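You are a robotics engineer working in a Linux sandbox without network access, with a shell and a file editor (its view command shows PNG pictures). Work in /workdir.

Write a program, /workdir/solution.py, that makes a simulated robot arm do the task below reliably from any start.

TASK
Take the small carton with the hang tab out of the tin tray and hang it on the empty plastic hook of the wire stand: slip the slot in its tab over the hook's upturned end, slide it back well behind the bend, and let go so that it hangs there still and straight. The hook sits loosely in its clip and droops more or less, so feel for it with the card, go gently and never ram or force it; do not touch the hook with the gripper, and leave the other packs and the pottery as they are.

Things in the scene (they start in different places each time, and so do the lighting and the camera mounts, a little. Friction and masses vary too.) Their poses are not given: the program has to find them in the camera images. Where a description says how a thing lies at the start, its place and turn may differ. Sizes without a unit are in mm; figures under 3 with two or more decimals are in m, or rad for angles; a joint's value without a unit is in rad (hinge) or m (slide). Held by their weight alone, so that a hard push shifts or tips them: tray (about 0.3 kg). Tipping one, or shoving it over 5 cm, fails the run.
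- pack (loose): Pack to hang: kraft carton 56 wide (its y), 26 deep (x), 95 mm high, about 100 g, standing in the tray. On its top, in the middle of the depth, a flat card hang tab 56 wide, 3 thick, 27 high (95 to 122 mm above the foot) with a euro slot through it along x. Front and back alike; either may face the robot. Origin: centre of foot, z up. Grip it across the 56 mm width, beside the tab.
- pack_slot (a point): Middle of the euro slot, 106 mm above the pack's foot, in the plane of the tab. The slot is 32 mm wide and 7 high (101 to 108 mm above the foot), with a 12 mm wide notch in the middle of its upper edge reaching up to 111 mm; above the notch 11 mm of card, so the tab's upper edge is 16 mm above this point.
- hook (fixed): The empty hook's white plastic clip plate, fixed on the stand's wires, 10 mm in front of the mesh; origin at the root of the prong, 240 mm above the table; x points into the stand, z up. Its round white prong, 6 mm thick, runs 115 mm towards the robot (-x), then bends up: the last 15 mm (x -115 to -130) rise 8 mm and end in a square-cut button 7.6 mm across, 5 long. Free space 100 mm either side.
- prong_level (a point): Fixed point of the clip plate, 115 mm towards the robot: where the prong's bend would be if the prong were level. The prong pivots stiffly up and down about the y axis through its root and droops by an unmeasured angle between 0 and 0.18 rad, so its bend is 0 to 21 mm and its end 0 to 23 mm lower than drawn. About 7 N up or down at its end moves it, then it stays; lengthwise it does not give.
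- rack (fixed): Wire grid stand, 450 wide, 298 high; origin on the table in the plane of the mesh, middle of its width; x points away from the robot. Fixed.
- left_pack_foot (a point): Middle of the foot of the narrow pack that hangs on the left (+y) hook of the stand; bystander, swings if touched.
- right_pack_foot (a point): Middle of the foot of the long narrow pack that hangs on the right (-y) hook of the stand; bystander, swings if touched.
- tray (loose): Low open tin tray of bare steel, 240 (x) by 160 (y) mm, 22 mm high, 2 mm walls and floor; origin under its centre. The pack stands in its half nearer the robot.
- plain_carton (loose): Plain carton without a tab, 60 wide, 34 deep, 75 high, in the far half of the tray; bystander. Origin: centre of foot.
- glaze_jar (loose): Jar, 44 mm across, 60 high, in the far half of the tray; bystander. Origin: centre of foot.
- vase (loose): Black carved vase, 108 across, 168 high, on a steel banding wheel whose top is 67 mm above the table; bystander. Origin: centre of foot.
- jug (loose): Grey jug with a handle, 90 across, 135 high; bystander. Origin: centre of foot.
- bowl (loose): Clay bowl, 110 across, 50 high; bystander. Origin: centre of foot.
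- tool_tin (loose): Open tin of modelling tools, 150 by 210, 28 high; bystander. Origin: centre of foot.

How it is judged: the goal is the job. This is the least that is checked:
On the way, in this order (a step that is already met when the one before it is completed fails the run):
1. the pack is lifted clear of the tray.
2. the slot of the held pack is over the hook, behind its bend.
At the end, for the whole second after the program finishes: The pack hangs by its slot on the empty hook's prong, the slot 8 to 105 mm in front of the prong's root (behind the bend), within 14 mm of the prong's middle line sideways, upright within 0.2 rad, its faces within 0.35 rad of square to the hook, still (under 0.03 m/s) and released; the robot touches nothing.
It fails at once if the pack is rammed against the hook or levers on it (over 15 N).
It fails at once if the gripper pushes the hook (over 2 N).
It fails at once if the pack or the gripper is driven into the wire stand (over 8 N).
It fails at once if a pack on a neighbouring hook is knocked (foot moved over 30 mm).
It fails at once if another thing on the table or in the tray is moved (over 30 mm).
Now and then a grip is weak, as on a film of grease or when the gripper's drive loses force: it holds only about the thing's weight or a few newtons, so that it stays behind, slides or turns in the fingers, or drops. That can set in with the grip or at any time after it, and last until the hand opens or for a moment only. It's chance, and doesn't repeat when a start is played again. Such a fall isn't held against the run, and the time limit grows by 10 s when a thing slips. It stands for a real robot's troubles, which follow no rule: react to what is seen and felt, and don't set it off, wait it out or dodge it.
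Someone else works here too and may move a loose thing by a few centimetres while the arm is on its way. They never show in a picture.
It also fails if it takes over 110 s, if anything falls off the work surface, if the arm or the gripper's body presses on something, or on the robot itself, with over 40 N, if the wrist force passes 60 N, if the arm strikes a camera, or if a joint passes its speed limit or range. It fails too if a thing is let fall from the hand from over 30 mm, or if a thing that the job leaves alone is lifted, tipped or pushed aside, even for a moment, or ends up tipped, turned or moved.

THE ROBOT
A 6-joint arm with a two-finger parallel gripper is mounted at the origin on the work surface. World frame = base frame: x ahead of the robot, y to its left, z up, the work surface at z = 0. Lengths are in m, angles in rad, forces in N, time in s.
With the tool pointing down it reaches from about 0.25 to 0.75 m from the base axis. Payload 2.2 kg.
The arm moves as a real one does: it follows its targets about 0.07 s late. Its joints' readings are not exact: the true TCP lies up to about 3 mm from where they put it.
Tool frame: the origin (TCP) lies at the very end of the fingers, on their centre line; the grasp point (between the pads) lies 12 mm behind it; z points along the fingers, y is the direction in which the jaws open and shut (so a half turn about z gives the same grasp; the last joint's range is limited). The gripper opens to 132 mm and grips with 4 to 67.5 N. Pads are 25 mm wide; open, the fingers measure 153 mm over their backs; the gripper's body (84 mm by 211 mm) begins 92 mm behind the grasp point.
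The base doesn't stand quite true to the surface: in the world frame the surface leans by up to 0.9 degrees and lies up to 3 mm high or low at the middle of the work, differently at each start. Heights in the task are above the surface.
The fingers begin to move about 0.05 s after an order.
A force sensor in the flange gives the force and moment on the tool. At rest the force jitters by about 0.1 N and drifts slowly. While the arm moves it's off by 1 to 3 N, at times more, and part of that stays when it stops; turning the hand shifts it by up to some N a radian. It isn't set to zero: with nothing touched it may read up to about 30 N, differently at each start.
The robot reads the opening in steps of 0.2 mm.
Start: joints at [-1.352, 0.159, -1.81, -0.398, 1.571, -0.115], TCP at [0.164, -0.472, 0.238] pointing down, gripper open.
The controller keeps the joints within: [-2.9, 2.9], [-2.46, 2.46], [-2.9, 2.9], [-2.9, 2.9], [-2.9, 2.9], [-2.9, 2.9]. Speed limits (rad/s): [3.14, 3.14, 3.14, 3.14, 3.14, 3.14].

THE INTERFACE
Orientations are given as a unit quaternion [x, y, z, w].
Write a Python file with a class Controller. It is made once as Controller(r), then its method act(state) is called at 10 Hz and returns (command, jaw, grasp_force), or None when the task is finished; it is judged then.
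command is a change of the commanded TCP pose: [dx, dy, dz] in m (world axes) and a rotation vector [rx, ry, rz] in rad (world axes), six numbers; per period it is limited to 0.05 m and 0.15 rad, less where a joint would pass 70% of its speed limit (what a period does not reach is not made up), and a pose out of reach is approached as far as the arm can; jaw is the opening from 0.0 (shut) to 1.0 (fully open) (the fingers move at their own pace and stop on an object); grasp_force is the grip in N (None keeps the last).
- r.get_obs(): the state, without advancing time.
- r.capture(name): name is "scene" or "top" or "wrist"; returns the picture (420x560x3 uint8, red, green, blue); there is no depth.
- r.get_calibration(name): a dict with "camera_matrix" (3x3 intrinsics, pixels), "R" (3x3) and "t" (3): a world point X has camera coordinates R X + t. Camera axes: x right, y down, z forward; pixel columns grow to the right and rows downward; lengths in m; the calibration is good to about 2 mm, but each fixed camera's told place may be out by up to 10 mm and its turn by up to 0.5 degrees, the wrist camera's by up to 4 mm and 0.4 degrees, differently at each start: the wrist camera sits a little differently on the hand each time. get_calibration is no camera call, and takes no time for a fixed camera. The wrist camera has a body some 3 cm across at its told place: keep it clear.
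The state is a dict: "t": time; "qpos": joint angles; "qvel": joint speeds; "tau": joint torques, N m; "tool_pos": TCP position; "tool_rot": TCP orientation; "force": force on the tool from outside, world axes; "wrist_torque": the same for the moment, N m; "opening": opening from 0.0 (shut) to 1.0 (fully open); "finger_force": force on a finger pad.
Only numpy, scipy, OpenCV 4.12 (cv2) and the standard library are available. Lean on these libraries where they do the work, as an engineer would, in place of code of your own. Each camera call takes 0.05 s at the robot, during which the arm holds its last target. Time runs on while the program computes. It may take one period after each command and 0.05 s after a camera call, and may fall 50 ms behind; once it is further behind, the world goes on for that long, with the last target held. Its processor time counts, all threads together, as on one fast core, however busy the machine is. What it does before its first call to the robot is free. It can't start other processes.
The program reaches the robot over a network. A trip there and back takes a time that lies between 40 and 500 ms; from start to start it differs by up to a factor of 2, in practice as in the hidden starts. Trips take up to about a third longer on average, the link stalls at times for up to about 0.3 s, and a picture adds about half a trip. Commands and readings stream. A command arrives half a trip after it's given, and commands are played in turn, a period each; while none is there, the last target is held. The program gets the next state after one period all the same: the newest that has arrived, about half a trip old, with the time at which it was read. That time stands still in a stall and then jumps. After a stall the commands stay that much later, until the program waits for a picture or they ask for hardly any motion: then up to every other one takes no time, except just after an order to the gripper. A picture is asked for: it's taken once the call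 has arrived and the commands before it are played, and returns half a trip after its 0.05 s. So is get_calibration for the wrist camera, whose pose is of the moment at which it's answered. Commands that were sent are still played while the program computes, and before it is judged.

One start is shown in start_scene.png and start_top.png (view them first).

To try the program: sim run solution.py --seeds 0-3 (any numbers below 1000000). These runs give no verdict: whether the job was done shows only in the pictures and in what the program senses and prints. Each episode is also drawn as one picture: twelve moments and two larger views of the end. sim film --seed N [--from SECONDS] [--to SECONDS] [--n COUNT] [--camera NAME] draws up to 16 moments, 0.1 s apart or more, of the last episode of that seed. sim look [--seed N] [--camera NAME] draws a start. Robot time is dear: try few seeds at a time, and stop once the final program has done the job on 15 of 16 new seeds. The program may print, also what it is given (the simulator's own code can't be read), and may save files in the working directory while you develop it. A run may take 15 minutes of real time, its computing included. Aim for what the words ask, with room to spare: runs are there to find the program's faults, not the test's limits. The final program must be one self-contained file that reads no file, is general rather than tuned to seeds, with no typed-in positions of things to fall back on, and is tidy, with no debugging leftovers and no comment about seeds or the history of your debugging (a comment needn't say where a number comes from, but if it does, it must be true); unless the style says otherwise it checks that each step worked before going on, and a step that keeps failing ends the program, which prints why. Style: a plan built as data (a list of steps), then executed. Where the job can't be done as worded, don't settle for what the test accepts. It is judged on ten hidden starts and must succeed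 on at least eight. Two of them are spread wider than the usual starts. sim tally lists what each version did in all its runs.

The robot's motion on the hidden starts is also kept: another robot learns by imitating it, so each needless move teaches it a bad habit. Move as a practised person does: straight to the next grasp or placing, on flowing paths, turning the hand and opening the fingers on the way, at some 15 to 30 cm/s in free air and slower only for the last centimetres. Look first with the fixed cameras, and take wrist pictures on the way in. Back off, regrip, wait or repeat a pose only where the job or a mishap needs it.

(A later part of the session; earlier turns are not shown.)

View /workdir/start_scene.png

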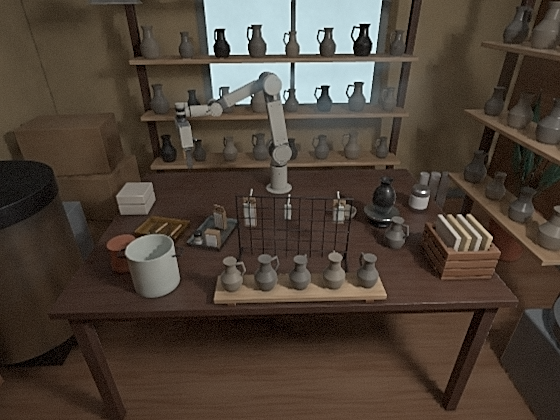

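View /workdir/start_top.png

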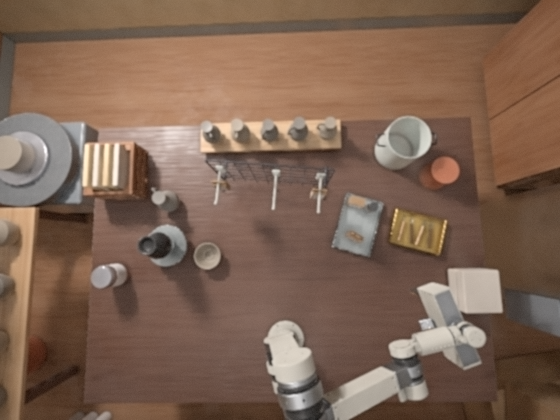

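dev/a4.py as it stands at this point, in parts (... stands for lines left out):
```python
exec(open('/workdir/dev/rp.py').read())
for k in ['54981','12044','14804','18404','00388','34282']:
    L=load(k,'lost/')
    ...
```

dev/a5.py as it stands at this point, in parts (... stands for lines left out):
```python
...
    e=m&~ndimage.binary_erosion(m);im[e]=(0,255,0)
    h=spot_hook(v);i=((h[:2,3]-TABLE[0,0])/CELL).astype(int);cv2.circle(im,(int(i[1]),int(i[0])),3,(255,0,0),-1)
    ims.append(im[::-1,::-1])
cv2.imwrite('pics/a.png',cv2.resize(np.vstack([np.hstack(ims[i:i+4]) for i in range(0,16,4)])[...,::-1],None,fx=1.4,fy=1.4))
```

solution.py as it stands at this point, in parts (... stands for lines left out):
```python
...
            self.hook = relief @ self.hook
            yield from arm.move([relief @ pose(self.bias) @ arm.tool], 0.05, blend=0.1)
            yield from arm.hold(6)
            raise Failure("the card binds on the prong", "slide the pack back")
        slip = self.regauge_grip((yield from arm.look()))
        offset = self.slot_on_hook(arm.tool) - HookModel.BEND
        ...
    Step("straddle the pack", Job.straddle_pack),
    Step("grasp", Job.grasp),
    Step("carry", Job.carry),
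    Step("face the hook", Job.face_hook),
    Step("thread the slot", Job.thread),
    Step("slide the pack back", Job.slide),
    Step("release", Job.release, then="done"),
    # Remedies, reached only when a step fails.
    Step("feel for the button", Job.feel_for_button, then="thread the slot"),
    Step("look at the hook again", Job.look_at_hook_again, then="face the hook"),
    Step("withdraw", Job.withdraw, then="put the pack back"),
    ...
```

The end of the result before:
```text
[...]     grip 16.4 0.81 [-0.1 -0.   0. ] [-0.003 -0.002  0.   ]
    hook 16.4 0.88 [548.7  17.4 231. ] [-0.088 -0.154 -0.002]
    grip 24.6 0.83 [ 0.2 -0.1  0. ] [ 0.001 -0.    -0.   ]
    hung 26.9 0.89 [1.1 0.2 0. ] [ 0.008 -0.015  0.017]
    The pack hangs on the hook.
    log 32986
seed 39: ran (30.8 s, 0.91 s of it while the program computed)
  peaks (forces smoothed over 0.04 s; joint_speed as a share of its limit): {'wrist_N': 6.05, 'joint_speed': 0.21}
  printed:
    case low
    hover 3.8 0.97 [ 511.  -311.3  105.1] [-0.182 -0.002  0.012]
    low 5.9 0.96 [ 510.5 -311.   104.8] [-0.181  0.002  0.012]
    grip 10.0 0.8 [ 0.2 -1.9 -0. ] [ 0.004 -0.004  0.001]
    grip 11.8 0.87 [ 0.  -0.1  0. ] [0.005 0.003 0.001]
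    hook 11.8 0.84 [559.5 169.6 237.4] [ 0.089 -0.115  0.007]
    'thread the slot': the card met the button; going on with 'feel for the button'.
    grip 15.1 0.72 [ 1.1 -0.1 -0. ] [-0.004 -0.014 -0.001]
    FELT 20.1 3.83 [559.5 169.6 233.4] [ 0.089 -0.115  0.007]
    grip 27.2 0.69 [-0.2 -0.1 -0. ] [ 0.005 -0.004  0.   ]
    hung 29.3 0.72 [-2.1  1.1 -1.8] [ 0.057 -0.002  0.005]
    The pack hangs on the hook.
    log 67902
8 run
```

```bash
cd /workdir && mkdir -p data/f1 && cp data/r_{72659,43581,00581,36730,01258}.pkl data/f1/ && cat > dev/a9.py <<'E'
exec(open('/workdir/dev/rp.py').read())
ims=[]
for k,idx in [('00581',(2,3)),('36730',(2,3,4))]:
    L=load(k);V=views(L)
    for i in idx:
        v=V[i];e=v.tool@v.before[2]
        if v.step.startswith('stra'): ims.append(draw(v,[],(170,110,390,330),3));continue
        p,m=measure_held_pack(v,e);q,n=locate_slipped_pack(v,e);sh(k,m,inverse(e)@p);sh(k,n,inverse(e)@q)
        ims.append(draw(v,[(PackModel,p,(255,0,0)),(PackModel,q,(0,255,0))],(170,110,390,330),3))
ims.append(ims[0]*0)
cv2.imwrite('pics/a.png',np.vstack([np.hstack(ims[:3]),np.hstack(ims[3:])])[...,::-1])
E
python3 dev/a9.py
```

View /workdir/pics/a.png

```text
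  00581 0.77 [ 1.9  0.9 -0. ] ['0.001', '-0.030', '-0.002']
  00581 0.88 [ -8.3   0.1 -50.4] ['-0.000', '0.303', '-0.000']
  36730 0.79 [-0.1 -1.1  0. ] ['-0.000', '-0.002', '0.001']
  36730 0.63 [-15.2  -0.1 -59.3] ['0.001', '0.342', '0.000']
  36730 0.49 [-1.5  2.4  0. ] ['0.001', '0.003', '-0.000']
  36730 0.65 [-11.4   0.7 -62.6] ['0.000', '0.343', '0.000']
```

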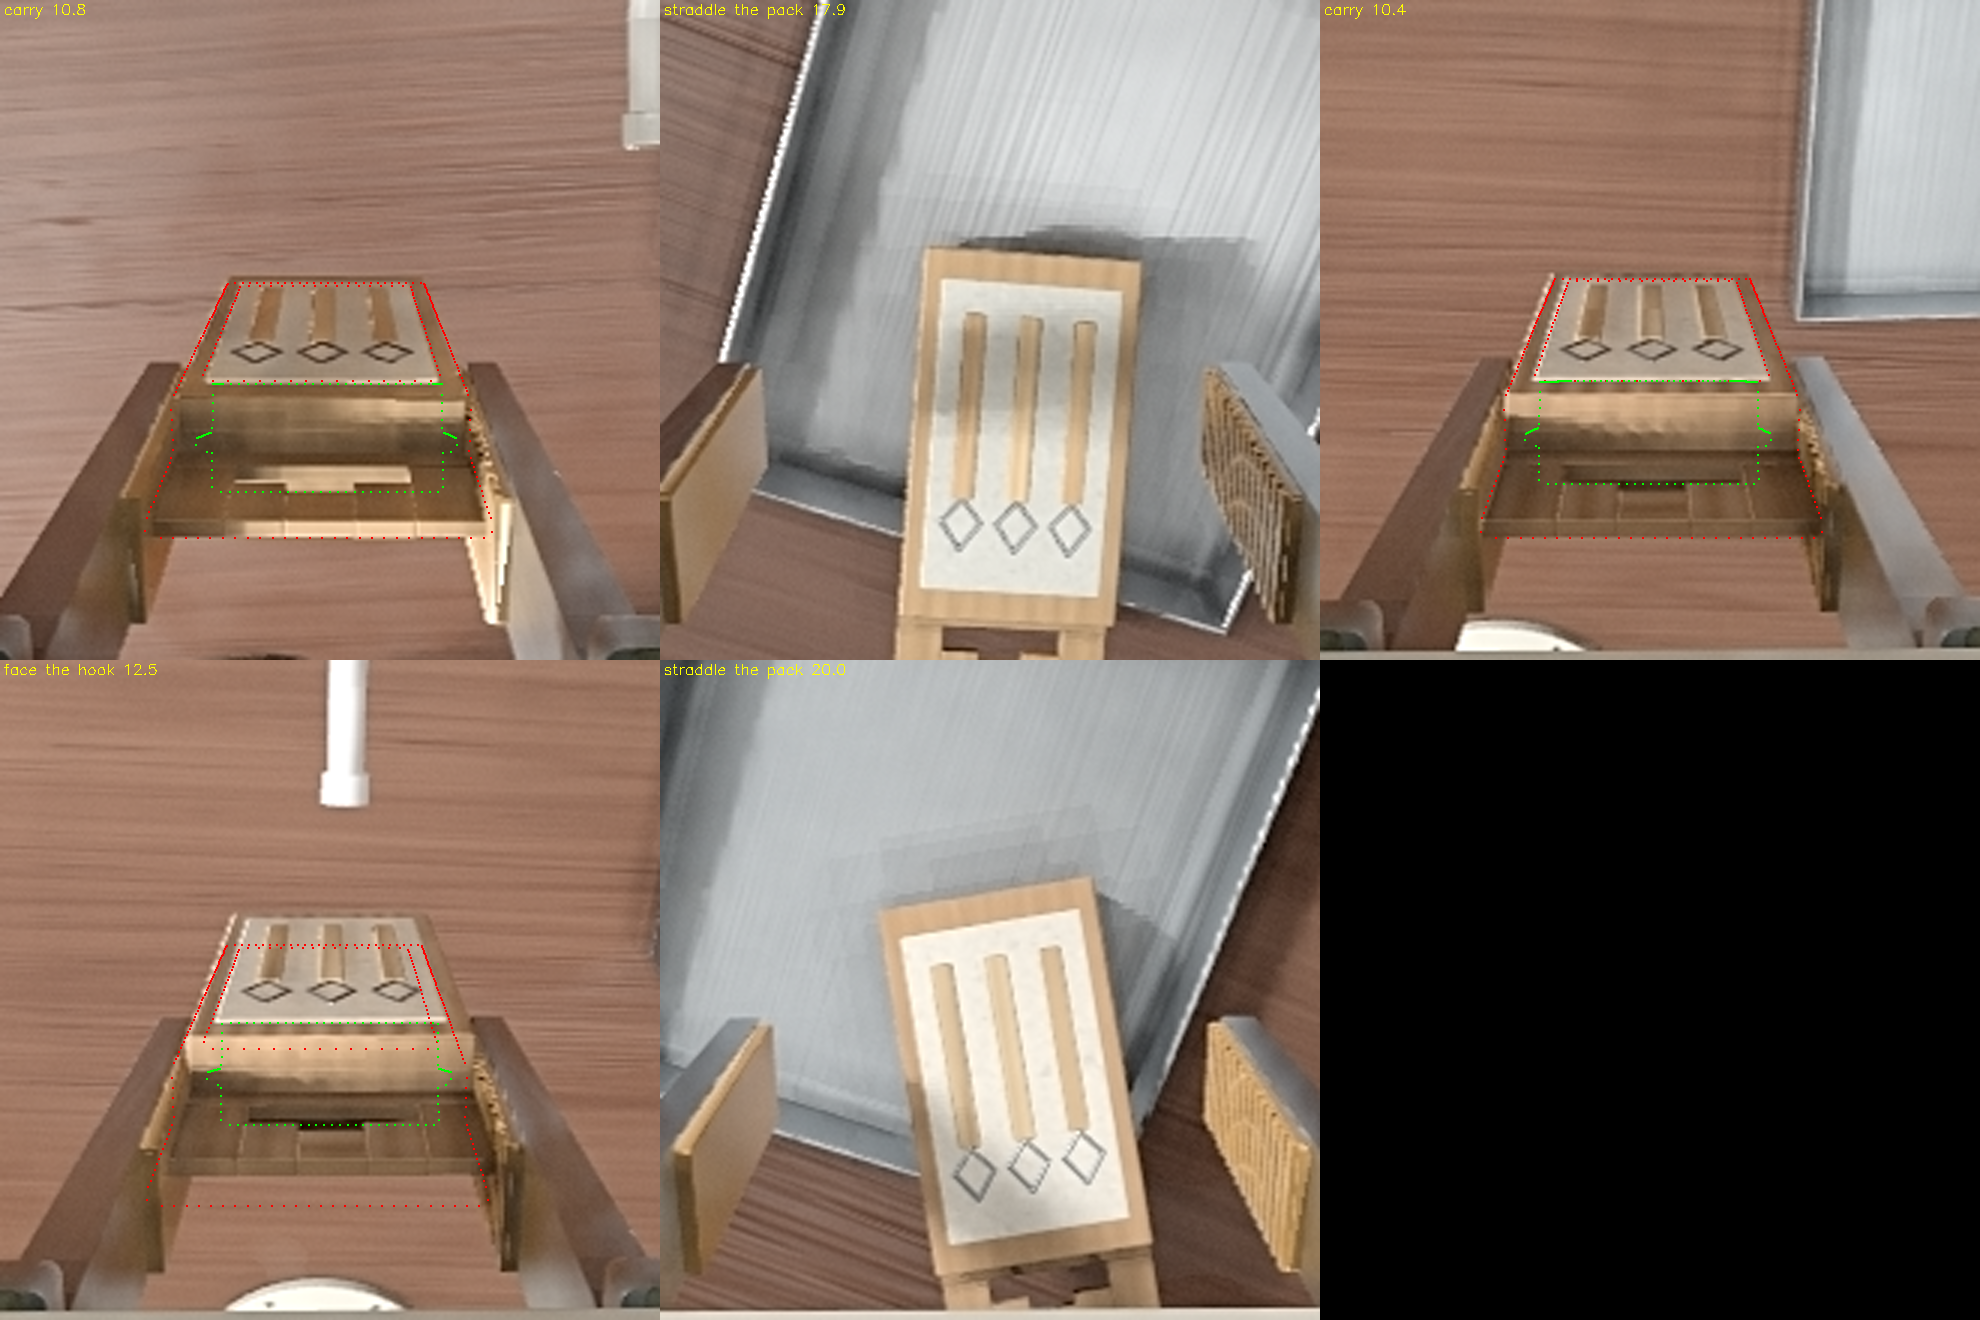

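```bash
cd /workdir && cat > dev/a10.py <<'E'
exec(open('/workdir/dev/rp.py').read())
L=load('01258');V=views(L);side=[v for v in V if v.step=='carry'][-1];fr=[v for v in V if v.step=='face the hook'][-1]
h,m=measure_hook(side,fr,fr.before[1]);sh('hook',m,h)
ims=[draw(side,[(HookModel,h,(255,0,0))],(60,0,280,220),3),draw(fr,[(HookModel,h,(255,0,0))],(170,0,390,220),3),draw(V[-1],[],(170,100,390,320),3)]
cv2.imwrite('pics/a.png',np.hstack(ims)[...,::-1])
trace(L,['thread the slot','slide the pack back'],2)
print();trace(load('72659'),['slide the pack back'],1)
print();trace(load('43581'),['withdraw'],1)
E
python3 dev/a10.py| sed 's/thread the slot/T/;s/slide the pack back/S/'
```

View /workdir/pics/a.png

```text
  hook 0.56 [551.3 213.6 241.9] ['-0.132', '-0.003', '-0.002']
T 21.82 cmd [-34.51   2.97   0.97] meas [-39.88   4.99   0.94] F [0. 0. 0.] 9.9 55.9
T 22.00 cmd [-21.63   0.08   1.34] meas [-39.87   4.99   0.95] F [-0.15  0.12  0.06] 9.9 55.9
T 22.20 cmd [-12.84   0.07   0.58] meas [-39.77   5.09   1.24] F [-0.3   0.27 -0.05] 9.9 55.9
T 22.42 cmd [-7.94  0.06  0.15] meas [-27.71   1.98   3.01] F [ 0.28  0.94 -0.02] 9.9 55.9
T 22.61 cmd [-5.25  0.06 -0.08] meas [-16.76   0.03   1.56] F [-0.33  1.07 -0.44] 9.9 55.9
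T 22.80 cmd [-3.32  0.09 -0.27] meas [-10.34  -0.3    1.08] F [-0.24  1.02  0.19] 9.9 55.9
T 23.01 cmd [-2.31  0.16 -0.41] meas [-6.71 -0.37  0.89] F [0.18 0.53 0.52] 9.9 55.9
T 23.22 cmd [-1.32  0.23 -0.57] meas [-4.34 -0.37  0.72] F [ 0.24  0.46 -0.32] 9.9 55.9
T 23.41 cmd [-0.34  0.3  -0.71] meas [-3.06 -0.33  0.52] F [ 0.15  0.58 -0.53] 9.9 55.9
T 23.62 cmd [ 0.65  0.35 -0.85] meas [-2.06 -0.24  0.41] F [ 0.12  0.43 -0.22] 9.9 55.9
T 23.81 cmd [ 1.64  0.39 -0.97] meas [-1.1  -0.18  0.25] F [0.06 0.51 0.28] 9.9 55.9
T 24.02 cmd [ 2.63  0.42 -1.07] meas [-0.07 -0.12  0.1 ] F [0.11 0.55 0.06] 9.9 55.9
T 24.22 cmd [ 3.91  0.43 -1.2 ] meas [ 0.92 -0.07 -0.03] F [-0.11  0.37  0.02] 9.9 55.9
T 24.41 cmd [ 5.87  0.44 -1.37] meas [ 1.87 -0.05 -0.13] F [0.15 0.44 0.08] 9.9 55.9
T 24.62 cmd [ 7.79  0.44 -1.55] meas [ 2.95 -0.02 -0.24] F [-0.11  0.65  0.29] 9.9 55.9
T 24.82 cmd [ 8.33  0.45 -1.6 ] meas [ 4.69 -0.01 -0.38] F [-0.05  0.65 -0.06] 9.9 55.9
S 25.01 cmd [ 8.93  0.45 -1.65] meas [ 6.61 -0.01 -0.6 ] F [-0.03  1.22  0.29] 9.9 55.9
S 25.22 cmd [11.08  0.46 -1.82] meas [ 7.66  0.09 -0.74] F [-3.96  0.33  1.2 ] 9.9 55.9
S 25.41 cmd [13.3   0.47 -2.  ] meas [ 7.69  0.1  -0.76] F [-4.43  0.6   0.93] 9.9 55.9
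S 25.62 cmd [15.5   0.45 -2.24] meas [10.4   0.32  0.63] F [-3.44  0.32  1.89] 10.0 55.7
S 25.82 cmd [17.72  0.44 -2.4 ] meas [13.29 -0.05 -2.42] F [-5.    0.6   2.51] 10.0 55.7
S 26.01 cmd [20.    0.47 -2.45] meas [15.07 -0.43 -3.13] F [-4.52  1.95  0.25] 10.0 55.7
S 26.20 cmd [23.4   0.59 -1.25] meas [16.79 -0.75 -2.32] F [-4.31  1.89 -0.61] 10.0 55.7
S 26.42 cmd [27.53  0.75  0.52] meas [19.16 -0.85 -1.43] F [-4.53  2.15  0.57] 10.0 55.7
S 26.62 cmd [31.59  0.77  2.41] meas [21.92 -0.85 -0.39] F [-4.71  1.61  2.1 ] 10.0 55.7
S 26.82 cmd [35.6   0.82  4.42] meas [25.95 -0.96  1.34] F [-5.96  1.66  2.48] 10.0 55.7
S 27.02 cmd [32.82  0.31  2.53] meas [31.76 -0.99  2.31] F [-7.48  1.04  3.09] 10.0 55.7
S 27.20 cmd [28.24 -0.22  1.48] meas [35.23 -0.9   3.5 ] F [-1.34  2.17 -4.55] 10.0 55.7
S 27.39 cmd [28.24 -0.22  1.48] meas [36.94 -1.12  3.7 ] F [-1.21  0.31 -3.36] 10.0 55.7
S 27.60 cmd [28.24 -0.22  1.48] meas [30.28 -1.62  0.41] F [ 0.17  0.23 -0.58] 10.0 55.7
S 27.79 cmd [28.24 -0.22  1.48] meas [28.32 -1.19  2.09] F [ 0.56  0.45 -0.3 ] 10.0 55.7
S 28.01 cmd [29.37 -0.19  1.95] meas [28.19 -1.1   2.22] F [ 1.04  0.43 -0.07] 10.0 55.7
S 28.21 cmd [33.42 -0.1   3.59] meas [27.88 -0.47  2.21] F [ 0.53  0.5  -0.74] 10.0 55.7
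S 28.40 cmd [37.58  0.    5.25] meas [27.83 -0.37  2.22] F [ 0.61  0.07 -0.73] 10.0 55.7
S 28.61 cmd [41.78 -0.    6.8 ] meas [31.05  0.46  5.86] F [-0.01  0.18  0.14] 10.0 55.7
S 28.80 cmd [45.93  0.01  8.47] meas [34.8   0.17  6.57] F [-5.26  0.63  2.03] 10.0 55.7
S 29.01 cmd [42.26  0.51  7.17] meas [39.9   0.59  7.6 ] F [-11.19  -0.93   3.31] 10.0 55.7
S 29.20 cmd [36.71  0.95  6.54] meas [43.43  0.8   8.49] F [-12.07  -0.42   2.14] 10.0 55.7
S 29.42 cmd [36.71  0.95  6.54] meas [45.35  0.38  8.85] F [ 0.62  1.08 -1.74] 10.0 55.7
S 29.62 cmd [36.71  0.95  6.54] meas [38.28  0.    5.44] F [ 1.01  0.65 -0.86] 10.0 55.7
S 29.81 cmd [36.71  0.95  6.54] meas [36.51  0.4   7.17] F [ 0.52  0.26 -0.71] 10.0 55.7
S 30.02 cmd [37.81  0.94  6.91] meas [36.43  0.46  7.27] F [ 0.31  0.29 -0.68] 10.0 55.7
S 30.20 cmd [41.85  0.89  8.28] meas [36.42  0.51  7.38] F [ 0.52  0.65 -0.52] 10.0 55.7
S 30.40 cmd [46.03  0.84  9.67] meas [36.42  0.5   7.42] F [ 0.42  0.74 -0.49] 10.0 55.7
S 30.60 cmd [50.25  0.8  10.91] meas [38.56  1.03  9.68] F [-2.54  0.63 -6.14] 10.0 55.7
S 30.80 cmd [46.24  1.01 10.9 ] meas [43.83  0.39 12.2 ] F [-1.73  0.97 -6.43] 10.0 55.7
S 31.02 cmd [41.3   1.35  9.1 ] meas [48.59  0.22 14.67] F [-1.56 -0.07 -5.16] 10.0 55.7
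S 31.22 cmd [41.3   1.35  9.1 ] meas [49.98  0.25 15.41] F [ 0.66  1.66 -2.13] 10.0 55.7
S 31.42 cmd [41.3   1.35  9.1 ] meas [43.39 -0.5   7.73] F [ 0.78  0.39 -0.39] 10.0 55.7
S 31.61 cmd [41.3   1.35  9.1 ] meas [42.    0.36  8.13] F [ 0.46  1.   -0.31] 10.0 55.7
S 31.82 cmd [42.33  1.32  9.41] meas [41.22  0.93  9.42] F [ 0.25  1.2  -0.41] 10.0 55.7
S 32.01 cmd [46.33  1.21 10.6 ] meas [41.03  0.98  9.81] F [ 0.68  0.74 -0.95] 10.0 55.7
S 32.21 cmd [50.47  1.1  11.81] meas [41.    0.98  9.87] F [ 0.56  0.97 -0.54] 10.0 55.7
S 32.41 cmd [54.63  0.84 12.88] meas [43.76  1.65 13.47] F [-1.16  0.39 -1.  ] 10.0 55.7
S 32.59 cmd [58.8   0.73 14.01] meas [47.27  1.03 13.77] F [-0.39  1.07 -2.72] 10.0 55.7
S 32.81 cmd [62.98  0.53 14.97] meas [51.33  0.84 15.35] F [-1.95  0.5  -2.48] 10.0 55.7
S 33.01 cmd [67.16  0.4  16.09] meas [55.31  0.53 16.59] F [-2.72  0.49 -3.27] 10.0 55.7
S 33.22 cmd [70.1   0.3  16.68] meas [60.67  0.35 16.6 ] F [ 0.48  0.32 -0.58] 10.0 55.7
S 33.40 cmd [70.19  0.29 16.7 ] meas [64.63  0.24 17.23] F [-0.2   0.64 -1.11] 10.0 55.7
S 33.62 cmd [43.31  0.43 -8.64] meas [41.94  0.15 -7.64] F [-0.08  0.43 -0.75] 10.0 55.7

S 15.72 cmd [ 8.46  0.46 -0.36] meas [ 5.86 -0.02  0.35] F [0. 0. 0.] 10.0 55.7
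S 15.82 cmd [ 9.    0.45 -0.25] meas [ 6.84 -0.01  0.41] F [-0.1   0.41  0.61] 10.0 55.7
S 15.93 cmd [10.03  0.45 -0.04] meas [ 7.77 -0.02  0.46] F [-0.09  0.43  0.45] 10.0 55.7
S 16.02 cmd [11.12  0.44  0.18] meas [ 8.15 -0.03  0.46] F [0.35 0.52 0.54] 10.0 55.7
S 16.12 cmd [12.21  0.44  0.4 ] meas [ 8.18 -0.02  0.46] F [-0.13  0.32  0.54] 10.0 55.7
S 16.23 cmd [13.3   0.44  0.62] meas [ 8.19 -0.06  0.45] F [0.3  0.58 0.56] 10.0 55.7
S 16.32 cmd [14.39  0.45  0.84] meas [ 8.44 -0.09  0.61] F [-0.21  0.25  0.3 ] 10.0 55.7
S 16.42 cmd [15.48  0.45  1.07] meas [10.42  0.59  2.32] F [-0.48 -0.14  1.82] 10.0 55.7
S 16.51 cmd [16.58  0.38  1.28] meas [11.65  0.63  1.35] F [-0.09  0.19  1.13] 10.0 55.7
S 16.63 cmd [17.66  0.37  1.6 ] meas [13.18  0.14 -0.38] F [-0.18  0.01  0.86] 10.0 55.7
S 16.73 cmd [18.76  0.39  1.92] meas [14.38 -0.17 -0.76] F [-0.97 -0.07  0.29] 10.0 55.7
S 16.83 cmd [19.86  0.41  2.25] meas [15.2  -0.18  0.33] F [-0.46  0.34  0.54] 10.0 55.7
S 16.91 cmd [21.17  0.43  2.92] meas [15.75 -0.13  1.17] F [-0.48  0.5   0.25] 10.0 55.7
S 17.02 cmd [22.89  0.44  4.16] meas [16.72 -0.14  1.9 ] F [-0.35 -0.28  0.67] 10.0 55.7
S 17.12 cmd [24.7   0.46  5.51] meas [17.69 -0.12  2.36] F [-0.25  0.12  0.72] 10.0 55.7
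S 17.22 cmd [26.52  0.46  6.83] meas [18.65 -0.08  2.74] F [-0.68 -0.37  0.26] 10.0 55.7
S 17.32 cmd [28.34  0.47  8.16] meas [19.78 -0.07  3.  ] F [-0.99 -0.54 -0.56] 10.0 55.7
S 17.41 cmd [30.15  0.48  9.49] meas [20.8  -0.09  3.32] F [-0.87 -0.44 -1.06] 10.0 55.7
S 17.53 cmd [31.96  0.49 10.82] meas [23.05 -0.1   4.85] F [-0.49 -0.04 -1.9 ] 10.0 55.7
S 17.62 cmd [33.79  0.48 12.13] meas [24.67 -0.14  5.98] F [-0.47 -0.68 -2.13] 10.0 55.7
S 17.73 cmd [35.63  0.48 13.4 ] meas [26.47 -0.2   7.14] F [-0.81 -0.35 -3.57] 10.0 55.7
S 17.82 cmd [37.52  0.49 14.62] meas [28.27 -0.26  8.29] F [ 0.01  0.36 -4.62] 10.0 55.7
S 17.93 cmd [39.44  0.47 15.79] meas [30.21 -0.31  9.55] F [ 0.02 -0.44 -5.89] 10.0 55.7
S 18.02 cmd [38.37  0.47 16.69] meas [31.84 -0.31 12.62] F [ 0.1  -0.19 -7.13] 10.0 55.7
S 18.12 cmd [35.83  0.32 14.  ] meas [33.52 -0.37 13.69] F [ 0.13  0.45 -7.97] 10.0 55.7
S 18.23 cmd [33.3   0.18 11.31] meas [35.68 -0.42 15.08] F [-0.56  0.48 -9.69] 10.0 55.7
S 18.32 cmd [32.25  0.12 10.2 ] meas [37.44 -0.45 16.18] F [ -0.52  -0.75 -10.75] 10.0 55.7
S 18.43 cmd [32.25  0.12 10.2 ] meas [39.05 -0.46 17.38] F [ 4.51  0.04 -9.3 ] 10.0 55.7
S 18.52 cmd [32.25  0.12 10.2 ] meas [39.04 -0.48 17.75] F [ 8.01  0.32 -6.97] 10.0 55.7
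S 18.62 cmd [32.25  0.12 10.2 ] meas [36.34 -0.49 15.67] F [ 1.72  0.65 -0.1 ] 10.0 55.7
S 18.73 cmd [32.25  0.12 10.2 ] meas [33.09 -0.78 12.89] F [-0.28 -0.07  0.81] 10.0 55.7
S 18.83 cmd [32.25  0.12 10.2 ] meas [32.01 -0.74 12.39] F [ 0.25 -0.51  0.83] 10.0 55.7
S 18.92 cmd [32.25  0.12 10.2 ] meas [31.88 -0.71 12.46] F [ 0.71 -0.56  0.7 ] 10.0 55.7
S 19.02 cmd [32.33  0.12 10.25] meas [31.76 -0.71 12.45] F [ 0.93 -0.09  0.6 ] 10.0 55.7
S 19.12 cmd [33.16  0.13 10.87] meas [31.7  -0.7  12.45] F [ 0.86 -0.23  0.44] 10.0 55.7
S 19.23 cmd [34.88  0.18 12.03] meas [31.65 -0.69 12.46] F [ 1.27 -0.04  0.46] 10.0 55.7
S 19.32 cmd [36.72  0.23 13.26] meas [31.63 -0.69 12.46] F [ 1.14 -0.23  0.12] 10.0 55.7
S 19.43 cmd [38.56  0.28 14.49] meas [31.63 -0.69 12.47] F [ 1.34 -0.19  0.3 ] 10.0 55.7
S 19.52 cmd [40.4   0.34 15.72] meas [31.62 -0.68 12.47] F [ 1.21 -0.1   0.07] 10.0 55.7
S 19.63 cmd [42.19  0.36 16.98] meas [32.01 -0.48 12.85] F [ 0.23 -0.1  -2.81] 10.0 55.7
S 19.72 cmd [41.34  0.46 18.22] meas [34.04 -0.23 16.37] F [-0.16 -0.67 -7.32] 10.0 55.7
S 19.82 cmd [38.46  0.37 16.31] meas [36.9  -0.11 17.88] F [-1.08 -0.37 -4.63] 10.0 55.7
S 19.93 cmd [35.57  0.28 14.4 ] meas [39.   -0.18 18.93] F [-1.17  0.39 -3.24] 10.0 55.7
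S 20.02 cmd [34.46  0.24 13.65] meas [40.94 -0.28 19.94] F [-0.87 -0.01 -3.45] 10.0 55.7
S 20.12 cmd [34.46  0.24 13.65] meas [42.24 -0.36 20.62] F [ 1.23  0.42 -2.09] 10.0 55.7
S 20.23 cmd [34.46  0.24 13.65] meas [42.09 -0.43 20.49] F [ 1.11  0.93 -0.15] 10.0 55.7
S 20.33 cmd [34.46  0.24 13.65] meas [38.45 -0.83 15.95] F [-1.15 -0.57  1.85] 10.0 55.7
S 20.43 cmd [34.46  0.24 13.65] meas [35.58 -1.21 12.44] F [-0.18 -0.51  0.23] 10.0 55.7
S 20.52 cmd [34.46  0.24 13.65] meas [34.68 -1.04 12.32] F [-0.87 -0.3   0.71] 10.0 55.7
S 20.63 cmd [34.46  0.24 13.65] meas [34.75 -0.77 13.19] F [-0.4  -0.1   0.85] 10.0 55.7
S 20.72 cmd [34.55  0.24 13.71] meas [34.73 -0.72 13.35] F [-0.53 -0.29  0.76] 10.0 55.7
S 20.83 cmd [35.45  0.25 14.32] meas [34.72 -0.68 13.49] F [-0.57 -0.29  0.61] 10.0 55.7
S 20.93 cmd [37.2   0.28 15.48] meas [34.72 -0.65 13.59] F [-0.51 -0.26  0.77] 10.0 55.7
S 21.02 cmd [39.06  0.3  16.71] meas [34.72 -0.65 13.64] F [-0.71 -0.34  0.79] 10.0 55.7
S 21.12 cmd [40.92  0.32 17.93] meas [34.71 -0.63 13.66] F [-0.7  -0.24  0.68] 10.0 55.7
S 21.23 cmd [42.79  0.34 19.15] meas [34.72 -0.63 13.66] F [-0.44 -0.31  0.76] 10.0 55.7
S 21.32 cmd [44.6   0.37 20.44] meas [35.2  -0.38 14.26] F [-0.84 -0.89 -0.31] 10.0 55.7
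S 21.43 cmd [46.49  0.3  21.61] meas [37.67  0.55 17.51] F [ 0.06  0.18 -0.38] 10.0 55.7
S 21.52 cmd [48.36  0.33 22.81] meas [39.55  0.66 18.76] F [-0.19  0.2  -0.82] 10.0 55.7
S 21.62 cmd [50.25  0.28 23.98] meas [41.09  0.42 19.64] F [-0.51  0.29 -0.17] 10.0 55.7
S 21.72 cmd [52.13  0.25 25.16] meas [42.67  0.26 20.55] F [-0.86 -0.24 -0.96] 10.0 55.7
S 21.83 cmd [54.01  0.24 26.33] meas [44.78  0.1  21.79] F [-0.89  0.21 -1.08] 10.0 55.7
S 21.92 cmd [55.88  0.24 27.52] meas [46.32  0.02 22.67] F [-0.71  0.13 -0.94] 10.0 55.7
S 22.03 cmd [57.77  0.27 28.68] meas [48.4  -0.1  23.96] F [-1.21  0.3  -1.98] 10.0 55.7
S 22.12 cmd [59.68  0.3  29.8 ] meas [49.86 -0.19 24.86] F [-0.57  0.1  -2.6 ] 10.0 55.7
S 22.22 cmd [61.62  0.33 30.87] meas [51.59 -0.29 25.96] F [-0.3  -0.22 -3.6 ] 10.0 55.7
S 22.32 cmd [63.5   0.37 31.8 ] meas [53.41 -0.41 27.17] F [-0.71  0.24 -5.87] 10.0 55.7
S 22.43 cmd [62.39  0.16 32.9 ] meas [55.06 -0.67 30.27] F [-0.53  0.37 -8.  ] 10.0 55.7
S 22.52 cmd [59.63  0.02 30.66] meas [56.71 -0.79 31.4 ] F [  0.48   0.46 -10.31] 10.0 55.7
S 22.62 cmd [56.87 -0.12 28.41] meas [58.23 -0.75 32.48] F [ -0.83  -0.5  -13.64] 10.0 55.7
S 22.72 cmd [55.77 -0.17 27.51] meas [60.22 -0.51 33.63] F [  0.37  -1.27 -12.3 ] 10.0 55.7
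S 22.82 cmd [55.77 -0.17 27.51] meas [62.4  -0.28 34.83] F [ 4.23  0.13 -9.96] 10.0 55.7
S 22.93 cmd [55.77 -0.17 27.51] meas [62.57 -0.26 35.06] F [ 8.76  1.63 -5.88] 10.0 55.7
S 23.03 cmd [55.77 -0.17 27.51] meas [60.26 -0.16 31.77] F [-0.74  0.59  0.04] 10.0 55.7
S 23.12 cmd [55.77 -0.17 27.51] meas [57.69 -0.6  27.86] F [-1.48  0.21  0.91] 10.0 55.7
S 23.23 cmd [55.77 -0.17 27.51] meas [56.67 -0.57 26.91] F [-0.95 -0.21  1.43] 10.0 55.7
S 23.32 cmd [55.77 -0.17 27.51] meas [56.49 -0.5  26.93] F [-0.59 -0.06  1.26] 10.0 55.7
S 23.43 cmd [55.84 -0.17 27.56] meas [56.15 -0.53 27.14] F [-0.62 -0.03  1.03] 10.0 55.7
S 23.53 cmd [56.62 -0.12 28.04] meas [55.78 -0.54 27.75] F [-0.53 -0.    0.81] 10.0 55.7
S 23.62 cmd [58.24 -0.02 29.05] meas [55.6  -0.55 27.96] F [-0.52  0.03  0.89] 10.0 55.7
S 23.73 cmd [60.02  0.08 30.15] meas [55.48 -0.56 28.04] F [-0.53 -0.06  0.91] 10.0 55.7
S 23.82 cmd [61.81  0.19 31.25] meas [55.48 -0.55 28.14] F [-0.75  0.02  0.9 ] 10.0 55.7
S 23.93 cmd [63.43  0.29 32.26] meas [55.55 -0.47 28.51] F [-1.01  0.04  1.26] 10.0 55.7
S 24.02 cmd [64.21  0.32 32.73] meas [55.77 -0.35 28.81] F [-0.86  0.11  0.19] 10.0 55.7
S 24.12 cmd [64.41  0.32 32.58] meas [57.57 -0.04 31.46] F [ 0.03 -0.18 -5.67] 10.0 55.7
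S 24.23 cmd [63.45  0.21 34.06] meas [59.06 -0.26 34.74] F [-0.37  0.45 -8.02] 10.0 55.7
S 24.32 cmd [60.72  0.19 32.49] meas [60.51 -0.44 35.67] F [ 0.07  0.84 -9.59] 10.0 55.7
S 24.42 cmd [59.82  0.18 31.98] meas [61.68 -0.54 36.43] F [ -0.47   1.12 -10.14] 10.0 55.7
S 24.53 cmd [59.82  0.18 31.98] meas [63.28 -0.53 37.19] F [ 0.11 -1.03 -7.7 ] 10.0 55.7
S 24.63 cmd [59.82  0.18 31.98] meas [63.75 -0.5  37.27] F [ 1.13 -0.63 -4.96] 10.0 55.7
S 24.73 cmd [59.82  0.18 31.98] meas [63.74 -0.51 37.26] F [ 2.83 -0.22 -4.05] 10.0 55.7
S 24.83 cmd [59.82  0.18 31.98] meas [61.9  -0.3  34.58] F [-0.76 -1.    1.44] 10.0 55.7
S 24.93 cmd [59.82  0.18 31.98] meas [60.9  -0.43 32.97] F [-0.87 -0.12  1.11] 10.0 55.7
S 25.03 cmd [59.82  0.18 31.98] meas [60.6  -0.49 32.45] F [-0.66 -0.04  0.95] 10.0 55.7
S 25.12 cmd [59.82  0.18 31.98] meas [60.45 -0.53 32.21] F [-1.01 -0.31  0.97] 10.0 55.7

withdraw 20.78 cmd [67.93  0.06 24.3 ] meas [64.24  0.44 25.43] F [0. 0. 0.] 10.0 55.7
withdraw 21.58 cmd [66.88  0.07 23.73] meas [67.5   0.43 25.42] F [-1.52 -0.01  2.25] 10.0 55.7
withdraw 21.68 cmd [64.84  0.09 22.62] meas [67.51  0.43 25.4 ] F [-1.93  0.43  2.25] 10.0 55.7
withdraw 21.78 cmd [62.68  0.11 21.44] meas [67.52  0.43 25.38] F [-1.68  0.18  2.37] 10.0 55.7
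withdraw 21.89 cmd [60.52  0.14 20.27] meas [67.53  0.43 25.37] F [-1.8   0.12  2.55] 10.0 55.7
withdraw 21.98 cmd [58.36  0.16 19.09] meas [67.53  0.43 25.37] F [-1.73  0.27  2.75] 10.0 55.7
withdraw 22.09 cmd [56.09  0.18 18.11] meas [67.6   0.42 25.  ] F [-3.46  0.13  7.73] 10.0 55.7
withdraw 22.19 cmd [56.09  0.18 18.11] meas [67.78  0.41 24.53] F [-5.35  0.68 13.62] 10.0 55.7
```

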